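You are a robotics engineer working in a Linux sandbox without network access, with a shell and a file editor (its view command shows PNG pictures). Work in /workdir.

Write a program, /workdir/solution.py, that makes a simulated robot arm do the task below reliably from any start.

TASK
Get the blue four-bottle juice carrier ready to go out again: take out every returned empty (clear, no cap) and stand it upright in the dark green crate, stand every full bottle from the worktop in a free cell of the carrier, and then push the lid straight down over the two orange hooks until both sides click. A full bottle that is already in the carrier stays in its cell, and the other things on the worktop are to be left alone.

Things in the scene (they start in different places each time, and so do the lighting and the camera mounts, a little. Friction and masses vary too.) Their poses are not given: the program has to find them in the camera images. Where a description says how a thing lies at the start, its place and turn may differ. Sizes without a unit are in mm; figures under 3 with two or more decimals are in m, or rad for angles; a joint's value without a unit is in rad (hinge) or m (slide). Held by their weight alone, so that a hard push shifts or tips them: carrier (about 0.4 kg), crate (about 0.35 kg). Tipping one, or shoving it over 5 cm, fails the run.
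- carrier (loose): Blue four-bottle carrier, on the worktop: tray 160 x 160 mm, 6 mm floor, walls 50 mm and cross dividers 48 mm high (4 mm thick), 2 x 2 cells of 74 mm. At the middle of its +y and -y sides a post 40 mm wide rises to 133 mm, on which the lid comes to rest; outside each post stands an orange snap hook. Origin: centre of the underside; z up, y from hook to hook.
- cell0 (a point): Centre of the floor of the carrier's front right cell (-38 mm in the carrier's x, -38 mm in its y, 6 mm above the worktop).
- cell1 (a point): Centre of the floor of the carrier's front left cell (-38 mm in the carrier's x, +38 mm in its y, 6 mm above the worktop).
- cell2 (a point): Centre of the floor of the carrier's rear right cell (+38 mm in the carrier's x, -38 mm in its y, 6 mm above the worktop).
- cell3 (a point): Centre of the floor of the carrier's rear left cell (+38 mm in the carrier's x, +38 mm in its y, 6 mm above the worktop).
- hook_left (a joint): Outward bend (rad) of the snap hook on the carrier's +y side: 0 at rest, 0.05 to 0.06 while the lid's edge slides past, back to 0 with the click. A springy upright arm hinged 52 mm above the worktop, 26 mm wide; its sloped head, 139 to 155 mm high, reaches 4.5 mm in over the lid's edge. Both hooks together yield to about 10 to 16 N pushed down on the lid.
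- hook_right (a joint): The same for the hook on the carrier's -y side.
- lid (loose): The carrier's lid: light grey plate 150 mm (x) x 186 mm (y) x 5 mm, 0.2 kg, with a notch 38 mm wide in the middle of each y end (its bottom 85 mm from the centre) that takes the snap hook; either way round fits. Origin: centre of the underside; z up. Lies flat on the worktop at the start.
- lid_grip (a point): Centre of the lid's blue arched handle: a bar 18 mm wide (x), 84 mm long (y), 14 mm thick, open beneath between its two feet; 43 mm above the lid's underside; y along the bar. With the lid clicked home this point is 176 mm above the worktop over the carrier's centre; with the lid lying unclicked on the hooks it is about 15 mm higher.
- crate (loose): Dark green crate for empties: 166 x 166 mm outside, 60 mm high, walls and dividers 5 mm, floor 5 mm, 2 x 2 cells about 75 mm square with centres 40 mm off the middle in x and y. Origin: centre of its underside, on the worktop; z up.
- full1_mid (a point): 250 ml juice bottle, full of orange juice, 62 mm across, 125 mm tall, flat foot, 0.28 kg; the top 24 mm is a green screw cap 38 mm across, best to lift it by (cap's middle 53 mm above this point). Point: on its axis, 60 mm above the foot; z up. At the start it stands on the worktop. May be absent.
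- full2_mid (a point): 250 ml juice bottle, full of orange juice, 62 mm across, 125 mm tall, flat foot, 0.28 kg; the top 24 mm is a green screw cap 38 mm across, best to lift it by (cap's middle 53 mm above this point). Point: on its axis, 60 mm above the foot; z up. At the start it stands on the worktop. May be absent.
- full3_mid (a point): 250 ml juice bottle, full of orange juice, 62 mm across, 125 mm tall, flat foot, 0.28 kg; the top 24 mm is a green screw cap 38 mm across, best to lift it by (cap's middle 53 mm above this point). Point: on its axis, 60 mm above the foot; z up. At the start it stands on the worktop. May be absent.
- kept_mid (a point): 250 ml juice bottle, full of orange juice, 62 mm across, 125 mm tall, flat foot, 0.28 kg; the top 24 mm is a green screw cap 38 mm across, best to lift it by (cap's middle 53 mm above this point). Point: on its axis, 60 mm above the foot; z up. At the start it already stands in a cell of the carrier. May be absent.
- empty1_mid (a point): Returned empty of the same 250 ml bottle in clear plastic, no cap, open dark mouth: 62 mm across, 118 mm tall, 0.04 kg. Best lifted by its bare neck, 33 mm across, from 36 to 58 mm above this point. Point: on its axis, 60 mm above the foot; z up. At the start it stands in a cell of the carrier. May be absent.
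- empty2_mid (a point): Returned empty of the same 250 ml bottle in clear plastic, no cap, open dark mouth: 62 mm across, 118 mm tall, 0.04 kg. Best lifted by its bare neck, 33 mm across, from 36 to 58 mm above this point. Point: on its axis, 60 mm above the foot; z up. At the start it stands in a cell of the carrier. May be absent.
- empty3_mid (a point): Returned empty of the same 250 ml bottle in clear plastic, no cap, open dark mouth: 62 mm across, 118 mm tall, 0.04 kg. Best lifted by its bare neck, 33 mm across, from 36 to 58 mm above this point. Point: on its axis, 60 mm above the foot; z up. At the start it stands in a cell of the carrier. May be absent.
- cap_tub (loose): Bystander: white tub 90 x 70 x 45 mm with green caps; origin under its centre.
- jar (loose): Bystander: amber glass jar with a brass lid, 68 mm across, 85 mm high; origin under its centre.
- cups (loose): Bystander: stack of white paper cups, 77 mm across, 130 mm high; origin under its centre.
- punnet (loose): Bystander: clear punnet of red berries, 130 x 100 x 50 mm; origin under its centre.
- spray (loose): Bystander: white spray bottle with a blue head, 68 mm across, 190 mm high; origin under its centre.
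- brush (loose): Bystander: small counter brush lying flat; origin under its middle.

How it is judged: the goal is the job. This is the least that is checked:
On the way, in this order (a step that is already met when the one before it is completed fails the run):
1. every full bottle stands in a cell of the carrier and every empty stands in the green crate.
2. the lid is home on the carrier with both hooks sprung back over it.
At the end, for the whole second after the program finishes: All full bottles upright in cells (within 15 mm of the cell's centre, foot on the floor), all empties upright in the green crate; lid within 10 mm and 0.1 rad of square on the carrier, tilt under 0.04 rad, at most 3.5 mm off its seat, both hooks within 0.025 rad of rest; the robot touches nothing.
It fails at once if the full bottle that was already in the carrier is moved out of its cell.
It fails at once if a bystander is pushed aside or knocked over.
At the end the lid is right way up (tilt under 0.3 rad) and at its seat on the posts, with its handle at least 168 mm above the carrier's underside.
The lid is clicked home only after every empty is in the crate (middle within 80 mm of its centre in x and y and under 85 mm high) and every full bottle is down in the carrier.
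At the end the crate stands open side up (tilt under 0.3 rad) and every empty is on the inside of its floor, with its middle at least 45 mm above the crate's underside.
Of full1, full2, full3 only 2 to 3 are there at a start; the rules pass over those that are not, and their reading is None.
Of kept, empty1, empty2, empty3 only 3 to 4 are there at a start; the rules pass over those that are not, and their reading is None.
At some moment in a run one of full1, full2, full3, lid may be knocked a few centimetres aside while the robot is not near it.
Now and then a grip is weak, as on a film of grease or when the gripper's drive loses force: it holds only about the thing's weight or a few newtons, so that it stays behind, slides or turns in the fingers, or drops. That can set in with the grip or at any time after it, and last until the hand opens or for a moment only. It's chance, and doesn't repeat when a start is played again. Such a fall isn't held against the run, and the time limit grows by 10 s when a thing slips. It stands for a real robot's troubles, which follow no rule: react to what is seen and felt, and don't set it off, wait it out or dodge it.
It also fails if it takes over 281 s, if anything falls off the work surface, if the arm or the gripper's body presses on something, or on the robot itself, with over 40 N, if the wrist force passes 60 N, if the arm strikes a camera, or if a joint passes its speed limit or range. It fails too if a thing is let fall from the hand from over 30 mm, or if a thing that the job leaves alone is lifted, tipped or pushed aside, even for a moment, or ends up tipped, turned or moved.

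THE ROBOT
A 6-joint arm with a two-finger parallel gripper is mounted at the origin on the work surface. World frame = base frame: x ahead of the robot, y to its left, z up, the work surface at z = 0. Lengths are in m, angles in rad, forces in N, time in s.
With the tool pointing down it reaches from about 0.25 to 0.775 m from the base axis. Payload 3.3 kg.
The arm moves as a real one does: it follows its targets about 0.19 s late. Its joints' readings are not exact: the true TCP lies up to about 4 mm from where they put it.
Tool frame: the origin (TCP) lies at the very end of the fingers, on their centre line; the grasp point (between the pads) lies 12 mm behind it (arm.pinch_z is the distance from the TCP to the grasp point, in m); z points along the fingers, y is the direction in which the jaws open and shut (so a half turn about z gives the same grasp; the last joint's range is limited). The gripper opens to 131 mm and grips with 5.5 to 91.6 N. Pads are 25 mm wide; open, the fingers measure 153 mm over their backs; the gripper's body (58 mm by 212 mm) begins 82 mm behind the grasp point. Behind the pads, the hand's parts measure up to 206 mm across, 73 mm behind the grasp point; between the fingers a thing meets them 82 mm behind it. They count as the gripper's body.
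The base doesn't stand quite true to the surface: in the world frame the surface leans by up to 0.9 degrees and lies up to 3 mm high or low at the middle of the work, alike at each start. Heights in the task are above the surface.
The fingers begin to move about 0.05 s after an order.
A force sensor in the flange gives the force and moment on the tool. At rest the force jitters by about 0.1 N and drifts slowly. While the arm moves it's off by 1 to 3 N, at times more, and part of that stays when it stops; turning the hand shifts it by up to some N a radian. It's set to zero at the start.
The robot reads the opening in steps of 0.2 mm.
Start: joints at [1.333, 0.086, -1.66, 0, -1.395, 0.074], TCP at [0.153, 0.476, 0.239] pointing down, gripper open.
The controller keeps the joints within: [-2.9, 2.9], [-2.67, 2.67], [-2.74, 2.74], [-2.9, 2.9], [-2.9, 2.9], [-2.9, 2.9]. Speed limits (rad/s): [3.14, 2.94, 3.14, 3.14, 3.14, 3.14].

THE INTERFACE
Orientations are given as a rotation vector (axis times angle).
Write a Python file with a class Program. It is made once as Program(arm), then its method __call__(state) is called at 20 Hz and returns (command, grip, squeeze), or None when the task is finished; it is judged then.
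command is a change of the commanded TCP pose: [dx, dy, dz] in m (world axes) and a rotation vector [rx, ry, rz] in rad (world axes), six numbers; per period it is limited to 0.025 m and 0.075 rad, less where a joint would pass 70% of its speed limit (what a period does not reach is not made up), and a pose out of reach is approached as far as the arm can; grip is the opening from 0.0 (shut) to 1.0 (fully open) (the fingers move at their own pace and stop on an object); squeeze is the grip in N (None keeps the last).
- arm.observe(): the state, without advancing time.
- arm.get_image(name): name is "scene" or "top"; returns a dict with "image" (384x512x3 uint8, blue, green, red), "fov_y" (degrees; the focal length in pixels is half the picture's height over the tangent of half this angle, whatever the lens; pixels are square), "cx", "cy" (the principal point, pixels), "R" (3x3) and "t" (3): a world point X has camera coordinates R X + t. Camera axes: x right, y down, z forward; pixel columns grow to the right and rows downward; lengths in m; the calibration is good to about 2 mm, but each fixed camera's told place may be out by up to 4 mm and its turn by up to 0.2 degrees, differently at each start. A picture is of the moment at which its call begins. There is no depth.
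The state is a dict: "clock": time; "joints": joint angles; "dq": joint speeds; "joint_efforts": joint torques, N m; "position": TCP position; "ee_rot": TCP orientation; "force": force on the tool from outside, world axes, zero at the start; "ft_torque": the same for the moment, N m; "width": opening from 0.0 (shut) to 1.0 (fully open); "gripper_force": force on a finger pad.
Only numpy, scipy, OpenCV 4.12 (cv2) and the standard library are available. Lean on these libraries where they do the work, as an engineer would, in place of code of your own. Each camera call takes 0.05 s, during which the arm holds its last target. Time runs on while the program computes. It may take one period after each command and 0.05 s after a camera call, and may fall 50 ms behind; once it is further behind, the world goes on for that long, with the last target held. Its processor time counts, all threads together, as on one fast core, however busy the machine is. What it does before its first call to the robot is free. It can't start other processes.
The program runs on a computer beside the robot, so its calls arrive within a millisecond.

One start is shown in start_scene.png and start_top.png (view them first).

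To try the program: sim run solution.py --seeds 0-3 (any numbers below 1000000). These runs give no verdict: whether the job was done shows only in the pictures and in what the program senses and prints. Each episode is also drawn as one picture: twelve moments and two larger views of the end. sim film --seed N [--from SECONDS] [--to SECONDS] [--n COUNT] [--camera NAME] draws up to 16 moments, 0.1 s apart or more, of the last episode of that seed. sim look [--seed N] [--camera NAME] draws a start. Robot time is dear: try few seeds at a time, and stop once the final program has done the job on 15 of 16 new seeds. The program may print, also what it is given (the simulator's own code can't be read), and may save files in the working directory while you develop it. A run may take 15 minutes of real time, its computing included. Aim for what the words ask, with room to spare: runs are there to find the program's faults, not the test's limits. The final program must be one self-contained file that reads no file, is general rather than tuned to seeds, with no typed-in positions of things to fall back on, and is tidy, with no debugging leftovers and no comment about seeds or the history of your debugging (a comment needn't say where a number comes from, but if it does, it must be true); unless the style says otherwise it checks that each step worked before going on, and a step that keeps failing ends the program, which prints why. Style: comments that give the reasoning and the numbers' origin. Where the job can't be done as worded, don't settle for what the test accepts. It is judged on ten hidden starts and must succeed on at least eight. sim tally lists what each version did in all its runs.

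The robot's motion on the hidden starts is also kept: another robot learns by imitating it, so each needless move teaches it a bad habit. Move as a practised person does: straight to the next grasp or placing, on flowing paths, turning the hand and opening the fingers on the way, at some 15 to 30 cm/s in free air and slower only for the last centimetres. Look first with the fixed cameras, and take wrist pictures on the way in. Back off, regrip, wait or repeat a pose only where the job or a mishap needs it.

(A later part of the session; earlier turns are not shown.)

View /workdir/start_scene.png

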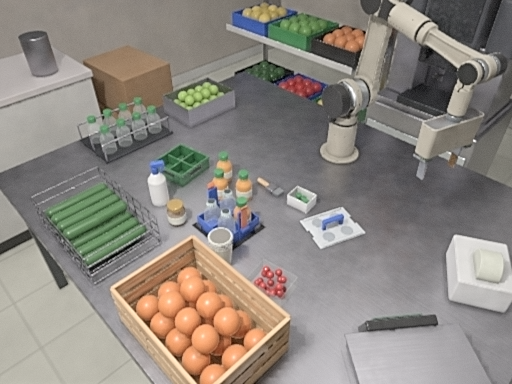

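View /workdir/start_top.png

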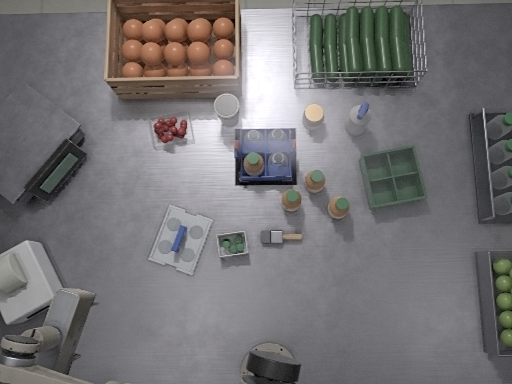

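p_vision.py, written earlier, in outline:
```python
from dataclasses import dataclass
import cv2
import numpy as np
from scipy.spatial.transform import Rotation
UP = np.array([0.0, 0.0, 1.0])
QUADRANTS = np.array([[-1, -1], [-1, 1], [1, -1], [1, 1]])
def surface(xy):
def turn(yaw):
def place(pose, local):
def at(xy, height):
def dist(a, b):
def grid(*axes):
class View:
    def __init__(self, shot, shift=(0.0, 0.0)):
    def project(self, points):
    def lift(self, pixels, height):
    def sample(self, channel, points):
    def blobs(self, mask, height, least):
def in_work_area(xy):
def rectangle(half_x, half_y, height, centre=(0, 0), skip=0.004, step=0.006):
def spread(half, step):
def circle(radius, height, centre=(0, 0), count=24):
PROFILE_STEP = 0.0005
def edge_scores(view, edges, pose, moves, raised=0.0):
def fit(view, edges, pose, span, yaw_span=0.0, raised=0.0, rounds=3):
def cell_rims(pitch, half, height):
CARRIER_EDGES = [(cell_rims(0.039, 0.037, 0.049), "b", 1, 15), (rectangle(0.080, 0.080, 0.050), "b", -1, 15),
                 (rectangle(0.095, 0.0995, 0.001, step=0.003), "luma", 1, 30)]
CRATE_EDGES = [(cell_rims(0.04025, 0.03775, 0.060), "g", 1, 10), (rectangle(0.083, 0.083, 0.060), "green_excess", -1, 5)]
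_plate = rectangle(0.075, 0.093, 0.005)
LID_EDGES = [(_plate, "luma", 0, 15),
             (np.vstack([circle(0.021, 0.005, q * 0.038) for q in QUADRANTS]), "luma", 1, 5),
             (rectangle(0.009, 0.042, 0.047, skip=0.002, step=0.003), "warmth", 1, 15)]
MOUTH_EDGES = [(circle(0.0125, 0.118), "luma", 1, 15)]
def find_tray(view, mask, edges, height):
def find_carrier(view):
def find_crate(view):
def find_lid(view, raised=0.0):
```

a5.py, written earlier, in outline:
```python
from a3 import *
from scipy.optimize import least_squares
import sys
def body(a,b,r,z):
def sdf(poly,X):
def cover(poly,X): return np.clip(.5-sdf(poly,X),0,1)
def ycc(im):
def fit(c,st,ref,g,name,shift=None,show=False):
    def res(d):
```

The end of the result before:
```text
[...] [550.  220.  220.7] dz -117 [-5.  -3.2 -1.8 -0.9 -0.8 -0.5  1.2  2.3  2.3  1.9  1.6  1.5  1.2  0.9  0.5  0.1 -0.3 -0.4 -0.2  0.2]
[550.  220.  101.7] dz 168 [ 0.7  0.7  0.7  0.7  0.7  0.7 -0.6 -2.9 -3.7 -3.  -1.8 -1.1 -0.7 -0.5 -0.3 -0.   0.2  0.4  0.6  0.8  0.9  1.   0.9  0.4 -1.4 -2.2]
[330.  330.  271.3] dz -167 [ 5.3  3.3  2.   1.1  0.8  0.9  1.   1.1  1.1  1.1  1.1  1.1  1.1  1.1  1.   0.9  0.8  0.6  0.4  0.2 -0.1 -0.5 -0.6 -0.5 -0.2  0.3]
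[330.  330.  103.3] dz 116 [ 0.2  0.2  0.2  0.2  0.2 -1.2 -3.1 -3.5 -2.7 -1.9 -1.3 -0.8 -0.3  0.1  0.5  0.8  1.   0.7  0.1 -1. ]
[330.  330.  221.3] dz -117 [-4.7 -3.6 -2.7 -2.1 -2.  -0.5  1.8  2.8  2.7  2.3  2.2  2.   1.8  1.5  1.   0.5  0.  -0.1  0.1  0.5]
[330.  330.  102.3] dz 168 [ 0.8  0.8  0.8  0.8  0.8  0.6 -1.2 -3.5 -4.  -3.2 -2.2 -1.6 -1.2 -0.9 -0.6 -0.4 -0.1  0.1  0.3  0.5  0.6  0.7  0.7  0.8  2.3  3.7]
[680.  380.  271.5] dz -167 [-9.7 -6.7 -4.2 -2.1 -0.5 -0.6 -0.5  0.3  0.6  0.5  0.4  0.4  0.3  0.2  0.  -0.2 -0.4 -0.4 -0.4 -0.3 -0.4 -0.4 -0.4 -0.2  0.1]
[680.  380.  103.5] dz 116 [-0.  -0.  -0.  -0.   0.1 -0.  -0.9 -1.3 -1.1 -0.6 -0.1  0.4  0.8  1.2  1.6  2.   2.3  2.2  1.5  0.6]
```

```bash
cd /workdir; cat > t7.py <<'E'
from p_vision import *
import pickle
np.set_printoptions(precision=1,suppress=True,linewidth=200)
ims=[]
for s in (0,1):
    log,pics,PTS=pickle.load(open('exp/b%d.pkl'%s,'rb'))
    for t,n,st,c in pics:
        if n=='top' and t[:3] in('see','sta'):
            v=View(c); print(s,t,round(st['clock'],1),find_crate(v)[0]*1e3,c['t']*1e3,[x[0]*1e3 for x in find_caps(v) if x[1]>.3])
            if s==1 and t[:3]=='see':
                u,w=v.project(at(PTS[int(t[3])],.1)).astype(int); ims.append(cv2.resize(c['image'][w-25:w+25,u-25:u+25],None,fx=5,fy=5,interpolation=2))
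cv2.imwrite('g.png',np.hstack(ims))
for st,p,phi,g in log:
    if 66<st['clock']<73: print('%.2f'%st['clock'],st['position']*1e3,st['force'],round(st['width']*131,1),round(st['gripper_force'],1),g)
E
python3 t7.py
```

View /workdir/g.png

```text
0 start 0.0 [ 467.1 -423.1   88.5] [  -9.6  556.3 1502.8] [array([ 522.4, -268.7]), array([ 636.6, -168.3]), array([591.2,  87.9])]
0 see0 17.9 [ 467.  -423.2   88.5] [  -9.6  556.3 1502.8] [array([ 341.6, -351.5]), array([591.3,  87.9])]
0 see1 30.4 [ 467.1 -423.2   87. ] [  -9.6  556.3 1502.8] [array([ 636.5, -168.6]), array([530.8, -77.3]), array([591.3,  88. ])]
0 see2 42.1 [ 467.  -423.3   88.5] [  -9.6  556.3 1502.8] [array([679.8, -46.4]), array([ 636.6, -168.2]), array([591.3,  87.9])]
0 see3 55.6 [ 467.  -423.2   90. ] [  -9.6  556.3 1502.8] [array([ 636.7, -168.3]), array([591.2,  87.8]), array([357.3, 297.9])]
0 see4 73.2 [ 467.1 -423.3   87. ] [  -9.6  556.3 1502.8] [array([357.4, 298.5]), array([ 636.6, -168.4]), array([591.4,  87.8])]
1 start 0.0 [ 474.2 -417.   -38.9] [  13.3  554.2 1525. ] [array([ 688.4, -184.2]), array([647.3,  74.6]), array([ 441.8, -104.2]), array([ 374. , -202.2])]
1 see0 16.9 [ 474.9 -416.9  -37.4] [  13.3  554.2 1525. ] [array([ 688.4, -184.3]), array([647.3,  74.5]), array([ 347.2, -269.6])]
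1 see1 29.9 [ 474.4 -416.6  -35.9] [  13.3  554.2 1525. ] [array([ 645.3, -408.8]), array([ 688.5, -184.3]), array([647.3,  74.5]), array([ 441.6, -103.9])]
1 see2 42.6 [ 474.7 -416.9  -35.9] [  13.3  554.2 1525. ] [array([ 647.9, -122.9]), array([ 516. , -209.8]), array([ 441.5, -103.9])]
1 see3 54.6 [ 474.6 -417.   -38.9] [  13.3  554.2 1525. ] [array([ 648.3, -123.2]), array([647.3,  74.5]), array([295.7,  10. ]), array([ 441.5, -104.3])]
1 see4 69.5 [ 474.5 -417.   -38.9] [  13.3  554.2 1525. ] [array([ 648. , -123.1]), array([537.8, 221.9]), array([647.3,  74.6]), array([ 441.6, -104.1])]
1 see5 81.5 [ 474.2 -417.   -38.9] [  13.3  554.2 1525. ] [array([ 647.8, -123. ]), array([647.3,  74.6]), array([319.7, 330. ]), array([ 441.7, -104.2])]
1 see6 94.5 [ 474.2 -416.9  -38.9] [  13.3  554.2 1525. ] [array([669.4, 380.1]), array([ 647.8, -123. ]), array([647.5,  74.6]), array([ 441.5, -104.1])]
66.05 [549.9 220.7 103.1] [-0.1  0.1  1.3] 58.9 0.6 0.45
66.10 [549.9 220.7 103.2] [-1.2  0.6  1.7] 58.9 0.6 0.45
66.15 [549.9 220.7 103.1] [-0.4  1.1  1.6] 58.9 0.5 0.45
66.20 [549.9 220.7 103.1] [-0.2  1.6  1.5] 58.9 0.6 0.45
66.25 [549.9 220.7 103.1] [0.2 1.8 1.5] 58.9 0.6 0.45
66.30 [549.9 220.7 103.1] [-0.   1.5  1.8] 58.9 0.6 0.45
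66.35 [549.9 220.7 103.1] [-0.1  1.6  2.1] 58.9 0.6 0
66.40 [549.9 220.7 103.1] [-0.5  1.3  2.1] 58.9 0.6 0
66.45 [549.9 220.7 103.1] [-1.1  1.2  2.1] 53.9 0.6 0
66.50 [549.9 220.7 103.1] [-0.5  0.9  1.9] 44.5 0.5 0
66.55 [549.8 220.7 103. ] [ 1.2  0.6 -0.2] 38.2 19.6 0
66.60 [549.8 220.7 102.9] [1.1 1.1 2.3] 38.2 19.5 0
66.65 [549.8 220.7 102.8] [1.  1.3 2.4] 38.2 19.5 0
66.70 [549.8 220.7 102.8] [1.  1.3 2.1] 38.2 19.5 0
66.75 [549.8 220.7 102.8] [1.  1.2 2.4] 38.2 19.5 0
66.80 [549.8 220.7 102.8] [0.9 1.3 2.3] 38.2 19.5 0
66.85 [549.8 220.7 102.8] [1.1 1.2 2.2] 38.2 19.5 0.45
67.00 [549.8 220.7 102.8] [0.8 1.  2.3] 38.2 19.5 0.45
67.05 [549.8 220.7 102.8] [0.2 1.  0.4] 43.2 0.3 0.45
67.10 [549.7 220.7 102.8] [-0.1  1.4  0.3] 52.1 0.3 0.45
67.15 [549.7 220.7 102.8] [0.2 1.4 0.2] 56.5 0.3 0.45
67.20 [549.7 220.7 102.8] [0.1 1.6 0.2] 58.2 0.2 0.45
67.25 [549.7 220.7 102.8] [0.2 1.2 0.3] 58.7 0.2 0.45
67.30 [549.7 220.7 102.8] [0.5 1.1 0.6] 58.9 0.0 0.45
67.35 [549.7 220.7 102.8] [0.4 1.2 0.6] 58.9 0.0 0.45
67.40 [549.7 220.7 102.8] [1.4 1.6 0.5] 58.9 0.0 0.45
67.45 [548.6 220.2 103.4] [ 1.1 -0.3 -2.1] 58.9 0.0 0.45
67.50 [547.3 219.6 106.5] [ 1.6  1.5 -2. ] 58.9 0.0 0.45
67.55 [547.1 219.4 113.1] [ 0.4  1.8 -2.5] 58.9 0.0 0.45
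67.60 [547.7 219.5 122.7] [ 0.1  2.4 -1.4] 58.9 0.0 0.45
67.65 [548.5 219.8 134. ] [-0.1  0.6 -0.3] 58.9 0.0 0.45
67.70 [549.2 220.1 146.4] [ 1.1  1.  -0.3] 58.9 0.0 0.45
67.75 [549.6 220.3 159.1] [ 1.1 -0.2 -0. ] 58.9 0.0 0.45
67.80 [549.9 220.5 171.6] [1.3 0.9 0.1] 58.9 0.0 0.45
67.85 [550.3 220.6 183.6] [ 1.9 -0.1  1.5] 58.9 0.0 0.45
67.90 [550.5 220.8 194.3] [1.2 0.4 0.8] 58.9 0.0 0.45
67.95 [550.8 220.9 203.2] [0.9 0.4 2.2] 58.9 0.0 0.45
68.00 [551.  221.  209.8] [0.9 1.4 1.7] 58.9 0.0 0.45
68.05 [550.8 220.9 214. ] [1.7 1.8 2.2] 58.9 0.0 0.45
68.10 [550.1 220.8 216.3] [ 2.1 -0.1  1.1] 58.9 0.0 0.45
68.15 [548.6 222.  217.5] [ 2.7 -0.5  0.2] 58.9 0.0 0.45
68.20 [546.8 225.1 218.8] [2.  0.2 0.3] 58.9 0.0 0.45
68.25 [544.6 230.2 220.4] [ 2.3 -0.2  0.8] 58.9 0.0 0.45
68.30 [541.2 236.4 221.6] [ 3.2 -1.6 -1.1] 58.9 0.0 0.45
68.35 [536.4 243.5 222. ] [1.5 0.3 0.1] 58.9 0.0 0.45
68.40 [530.7 251.4 222. ] [ 2.2  0.1 -1.4] 58.9 0.0 0.45
68.45 [524.5 259.9 221.9] [ 1.9  1.1 -0.5] 58.9 0.0 0.45
68.50 [518.  269.2 222. ] [2.  1.2 0.2] 58.9 0.0 0.45
68.55 [511.2 279.  222.1] [0.5 0.6 0.9] 58.9 0.0 0.45
68.60 [504.2 289.3 222.2] [0.7 0.5 1.1] 58.9 0.0 0.45
68.65 [497.  299.9 222.3] [-0.4  2.6  0.3] 58.9 0.0 0.45
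68.70 [489.6 310.9 222.4] [ 1.3 -1.5  1.2] 58.9 0.0 0.45
68.75 [482.2 322.  222.5] [1.5 0.4 1.6] 58.9 0.0 0.45
68.80 [474.7 333.1 222.5] [0.7 0.5 1.6] 58.9 0.0 0.45
68.85 [467.  343.8 222.5] [-0.2  0.6  1.6] 58.9 0.0 0.45
68.90 [459.2 354.1 222.5] [ 0.5  0.2 -0.2] 58.9 0.0 0.45
68.95 [451.9 364.2 222.8] [ 0.6 -0.3 -1. ] 58.9 0.0 0.45
69.00 [445.2 374.1 223.3] [ 1.2  2.1 -0. ] 58.9 0.0 0.45
69.05 [439.2 383.7 223.7] [ 0.3  0.8 -0.3] 58.9 0.0 0.45
69.10 [433.5 392.3 223.8] [ 0.4  0.3 -0.7] 58.9 0.0 0.45
69.15 [428.2 400.  223.8] [ 0.5  1.8 -0.1] 58.9 0.0 0.45
69.20 [423.7 406.8 223.8] [0.8 2.2 0.2] 58.9 0.0 0.45
69.25 [420.  412.5 223.6] [0.7 2.1 0.2] 58.9 0.0 0.45
69.30 [417.3 417.  223.3] [ 0.8  1.2 -0.9] 58.9 0.0 0.45
69.35 [415.4 420.2 222.9] [-1.3  0.7  1.1] 58.9 0.0 0.45
69.40 [414.2 422.2 222.6] [0.3 0.4 0.2] 58.9 0.0 0.45
69.45 [413.5 423.3 222.3] [0.7 0.5 0.4] 58.9 0.0 0.45
69.60 [412.9 424.5 222.1] [ 0.6  0.4 -0. ] 58.9 0.0 0.45
69.65 [412.9 424.6 222.2] [0.9 0.6 0.4] 58.9 0.0 0.45
69.70 [412.9 424.6 222.2] [ 0.9  0.4 -0.1] 58.9 0.0 0.45
69.80 [413.6 423.9 222.2] [ 0.2  1.4 -0.2] 58.9 0.0 0.45
69.85 [415.  422.6 222.2] [-0.1  2.7 -0.4] 58.9 0.0 0.45
69.90 [417.1 420.  221.9] [-1.   2.5 -0.1] 58.9 0.0 0.45
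69.95 [420.  415.6 221.4] [1.7 3.1 1.5] 58.9 0.0 0.45
70.00 [423.4 409.5 221. ] [0.4 2.  0.3] 58.9 0.0 0.45
70.05 [427.6 402.2 220.8] [0.6 2.4 1.4] 58.9 0.0 0.45
70.10 [432.6 393.9 221. ] [ 1.   1.3 -0.3] 58.9 0.0 0.45
70.15 [438.4 385.2 221.2] [ 0.7  1.  -1. ] 58.9 0.0 0.45
70.25 [450.6 367.3 221.6] [-0.2  0.4 -0.6] 58.9 0.0 0.45
70.30 [455.8 359.5 221.7] [ 0.5  2.4 -0.1] 58.9 0.0 0.45
70.35 [461.2 351.5 221.6] [-1.5  1.1 -0.1] 58.9 0.0 0.45
70.40 [467.2 342.6 221.6] [-0.4  2.8 -0.7] 58.9 0.0 0.45
70.45 [473.9 332.8 221.5] [1.  3.4 0.6] 58.9 0.0 0.45
70.50 [480.8 322.4 221.5] [1.6 1.5 0.8] 58.9 0.0 0.45
70.55 [487.9 311.6 221.5] [ 2.5  0.8 -0.8] 58.9 0.0 0.45
70.60 [494.8 300.6 221.5] [1.  0.4 0.1] 58.9 0.0 0.45
70.70 [507.2 279.7 221.6] [ 0.9  0.2 -1. ] 58.9 0.0 0.45
70.75 [512.3 271.7 221.8] [2.9 0.4 0. ] 58.9 0.0 0.45
70.80 [517.4 264.4 222. ] [1.7 2.3 0.5] 58.9 0.0 0.45
70.85 [522.6 257.  222.1] [ 0.8  1.2 -0.1] 58.9 0.0 0.45
70.90 [527.8 249.8 222.1] [ 0.3  0.6 -0.5] 58.9 0.0 0.45
70.95 [532.8 242.9 222. ] [ 1.3 -0.6  0.8] 58.9 0.0 0.45
71.00 [537.5 236.9 222. ] [ 1.1  0.7 -0.1] 58.9 0.0 0.45
71.05 [541.7 231.7 221.8] [0.6 0.1 1. ] 58.9 0.0 0.45
71.10 [544.9 227.7 221.6] [ 0.9 -1.4  0.2] 58.9 0.0 0.45
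71.15 [547.1 224.9 221.2] [ 1.8 -1.1  0.1] 58.9 0.0 0.45
71.20 [548.  222.8 220.2] [ 0.5 -0.5 -0.8] 58.9 0.0 0.45
71.25 [548.7 221.8 218.8] [-0.5  0.   0.9] 58.9 0.0 0.45
71.30 [550.5 221.9 215.5] [ 0.4 -0.2  3. ] 58.9 0.0 0.45
71.35 [551.7 222.1 208.9] [-0.2  0.8  2.8] 58.9 0.0 0.45
71.40 [551.7 222.  199.5] [0.6 1.8 1.9] 58.9 0.0 0.45
71.45 [551.4 221.7 188.4] [1.4 1.9 0.8] 58.9 0.0 0.45
71.50 [551.1 221.5 176.2] [1.5 3.  0.7] 58.9 0.0 0.45
71.55 [551.  221.4 163.6] [0.8 1.5 1.7] 58.9 0.0 0.45
71.60 [550.8 221.3 151. ] [1.6 2.  0.1] 58.9 0.0 0.45
71.65 [550.5 221.2 139. ] [2.8 0.5 0.4] 58.9 0.0 0.45
71.70 [550.2 221.  128.1] [ 1.5 -0.  -0.1] 58.9 0.0 0.45
71.75 [549.8 220.8 119.1] [ 1.7  0.4 -0.1] 58.9 0.0 0.45
71.80 [549.4 220.6 112.4] [ 0.4  0.5 -1. ] 58.9 0.0 0.45
71.85 [549.4 220.5 108.2] [1.4 0.8 0.2] 58.9 0.0 0.45
71.90 [549.6 220.5 105.9] [0.8 1.  0.8] 58.9 0.0 0.45
71.95 [550.  220.6 104.9] [0.7 1.7 1.4] 58.9 0.5 0.45
72.00 [550.2 220.6 104.5] [0.1 1.5 1.3] 58.9 0.6 0.45
72.05 [550.4 220.7 104.2] [0.2 1.5 1.6] 58.9 0.6 0
72.10 [550.5 220.7 104. ] [-0.1  1.2  2. ] 58.9 0.6 0
72.15 [550.5 220.6 103.8] [-0.5  1.   2.3] 53.9 0.6 0
72.20 [550.4 220.6 103.6] [-0.7  1.1  2.3] 44.5 0.6 0
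72.25 [550.5 220.6 103.2] [0.4 0.9 2.7] 38.4 19.6 0
72.30 [550.6 220.5 103.1] [-0.2  1.1  6.1] 38.2 19.5 0
72.35 [550.6 220.5 103.1] [-0.3  1.1  6.4] 38.2 19.5 0
72.40 [550.6 220.5 103.1] [-0.5  1.   6.3] 38.2 19.5 0
72.45 [550.6 220.5 103.1] [-0.3  1.1  6.4] 38.2 19.5 0
72.50 [550.6 220.5 103.1] [-0.4  1.2  6.4] 38.2 19.5 0
72.55 [550.6 220.5 103.1] [-0.1  1.1  6.6] 38.2 19.5 0
72.60 [550.5 220.5 103.1] [1.  1.5 5.9] 38.2 19.5 0
72.65 [549.4 220.  103.6] [ 1.7  1.1 -3.8] 38.2 19.7 0
72.70 [547.3 218.9 106.6] [ 1.4  1.  -5.7] 38.2 19.7 0
72.75 [546.6 218.5 113. ] [ 0.9  1.6 -4.5] 38.2 19.7 0
72.80 [547.3 218.8 122.3] [-1.   1.6 -2.7] 38.2 19.7 0
72.85 [548.3 219.3 133.2] [ 1.2  1.6 -3.2] 38.2 19.7 0
72.90 [549.  219.7 144.9] [ 1.5  0.1 -2.7] 38.2 19.7 0
72.95 [549.3 219.8 157. ] [ 0.9  0.5 -3.2] 38.2 19.7 0
```

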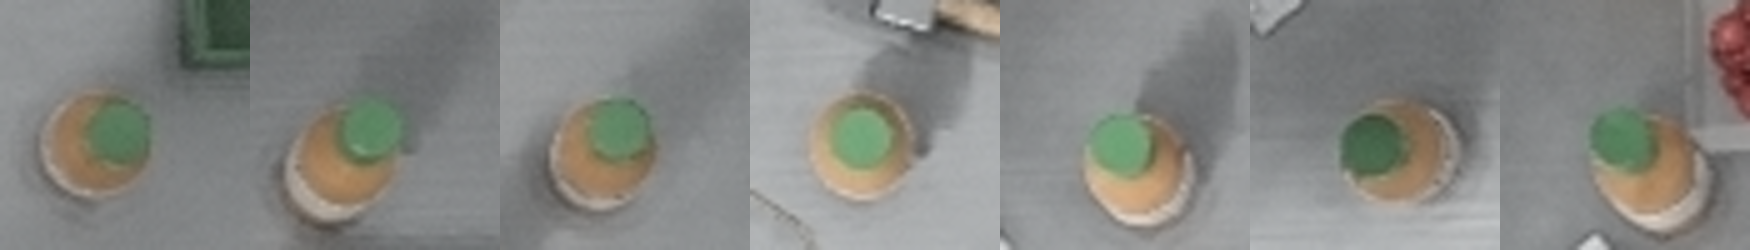

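```bash
cd /workdir; cat > t8.py <<'E'
from a5 import *
log,pics,PTS=pickle.load(open('exp/b1.pkl','rb'))
ims=[]
for name in ('top','scene'):
  ref=[p[3]['image'] for p in pics if p[1]==name][0]
  for t,n,st,c in pics:
    if n==name and t[:3] in('gri','see'):
        try: d,r=fit(c,st,ref,(.029,.106,.004,.196,.0935,1.3,0),name,shift=(-2.5,0) if n=='top' else None); print(n,t,st['position'],d,len(r.fun))
        except Exception as e: pass
        if n=='scene' and t[:3]=='gri':
            u,w=proj(c,st['position']+[0,0,.0]).astype(int); ims.append(cv2.resize(c['image'][w-30:w+35,u-20:u+20],None,fx=6,fy=6,interpolation=2))
cv2.imwrite('g.png',np.vstack([np.hstack(ims[0::2]),np.hstack(ims[1::2])]))
E
python3 t8.py
```

View /workdir/g.png

```text
top grip0 [ 0.35 -0.28  0.1 ] [-1.67  0.15  0.06 -0.02 -0.02] 1107
top grip0 [ 0.35 -0.28  0.1 ] [14.63 -6.35  0.08 -0.05 -0.02] 183
top see0 [ 0.43 -0.12  0.22] [-2.19 -0.5   0.04 -0.02 -0.02] 635
top grip1 [ 0.65 -0.42  0.1 ] [-1.48  0.08  0.04 -0.01 -0.03] 534
top grip1 [ 0.65 -0.42  0.1 ] [-1.72  0.06  0.08 -0.02 -0.02] 1399
top see1 [ 0.76 -0.12  0.22] [-2.03 -0.58  0.08 -0.02 -0.03] 1377
top grip2 [ 0.52 -0.22  0.1 ] [-2.02 -0.39  0.05 -0.02 -0.02] 948
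top grip2 [ 0.52 -0.22  0.1 ] [-1.63  0.56  0.14 -0.02 -0.03] 249
top see2 [0.56 0.01 0.22] [-3.    0.05  0.07 -0.02 -0.02] 690
top grip3 [0.3 0.  0.1] [-2.74  0.24  0.07 -0.02 -0.02] 472
top grip3 [0.3 0.  0.1] [-2.54  0.4   0.05 -0.02 -0.02] 837
top see3 [0.27 0.12 0.22] [-3.74  0.32  0.04 -0.02 -0.02] 1364
top grip4 [0.55 0.22 0.1 ] [-3.57 -0.51  0.06 -0.02 -0.02] 1148
top grip4 [0.55 0.22 0.1 ] [-3.17 -1.02  0.06 -0.02 -0.02] 996
top see4 [0.41 0.42 0.22] [-4.56  0.18  0.07 -0.02 -0.02] 2076
top grip5 [0.33 0.33 0.11] [-4.28  0.48  0.05 -0.02 -0.02] 1487
top grip5 [0.33 0.33 0.1 ] [-4.27  0.2   0.06 -0.02 -0.02] 1133
top see5 [0.17 0.43 0.22] [-5.28  0.97  0.07 -0.02 -0.02] 1357
top grip6 [0.68 0.38 0.11] [-3.39 -0.3   0.08 -0.02  0.01] 1127
top grip6 [0.68 0.38 0.1 ] [-2.88 -2.44  0.09 -0.02  0.01] 1131
top see6 [0.47 0.62 0.22] [-4.62  0.66  0.09 -0.03 -0.02] 2134
scene grip0 [ 0.35 -0.28  0.1 ] [ 0.1  -0.08  0.12  0.02 -0.03] 1354
scene grip0 [ 0.35 -0.28  0.1 ] [ 0.6   0.22  0.15  0.02 -0.02] 1752
scene see0 [ 0.43 -0.11  0.22] [ 0.27  0.18  0.21  0.01 -0.02] 2324
scene grip1 [ 0.65 -0.42  0.1 ] [-1.08 -0.34  0.14  0.01 -0.02] 1685
scene grip1 [ 0.65 -0.42  0.1 ] [-0.39  0.18  0.13  0.01 -0.02] 1587
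scene see1 [ 0.76 -0.12  0.22] [-0.35  0.09  0.13  0.   -0.02] 2003
scene grip2 [ 0.52 -0.22  0.1 ] [-0.86 -0.71  0.11  0.01 -0.03] 845
scene grip2 [ 0.52 -0.22  0.1 ] [ 0.45  0.63  0.19  0.02 -0.02] 1847
scene see2 [0.56 0.01 0.22] [ 0.17  0.48  0.25  0.   -0.02] 2766
scene grip3 [0.3 0.  0.1] [ 0.14 -0.34  0.13  0.   -0.  ] 2112
scene grip3 [0.3 0.  0.1] [ 0.08 -0.53  0.11 -0.   -0.01] 1275
scene see3 [0.27 0.12 0.22] [ 0.67 -0.31  0.13  0.    0.  ] 1149
scene grip4 [0.55 0.22 0.1 ] [-1.29 -0.18  0.22 -0.01 -0.01] 2364
scene grip4 [0.55 0.22 0.1 ] [-0.68 -0.21  0.13 -0.01 -0.  ] 2141
scene see4 [0.41 0.42 0.22] [-0.24 -0.11  0.11  0.01 -0.01] 2573
scene grip5 [0.33 0.33 0.11] [-0.02 -0.49  0.1   0.   -0.  ] 1556
scene grip5 [0.33 0.33 0.1 ] [-1.17 -0.29  0.18  0.   -0.  ] 2613
scene see5 [0.17 0.43 0.22] [0.47 0.15 0.17 0.   0.  ] 2808
scene grip6 [0.68 0.38 0.11] [-0.03  1.    0.26 -0.01 -0.01] 3162
scene grip6 [0.68 0.38 0.1 ] [-0.4  -0.03  0.11 -0.   -0.01] 2706
scene see6 [0.47 0.62 0.22] [ 0.39 -0.35  0.1  -0.   -0.02] 2523
```

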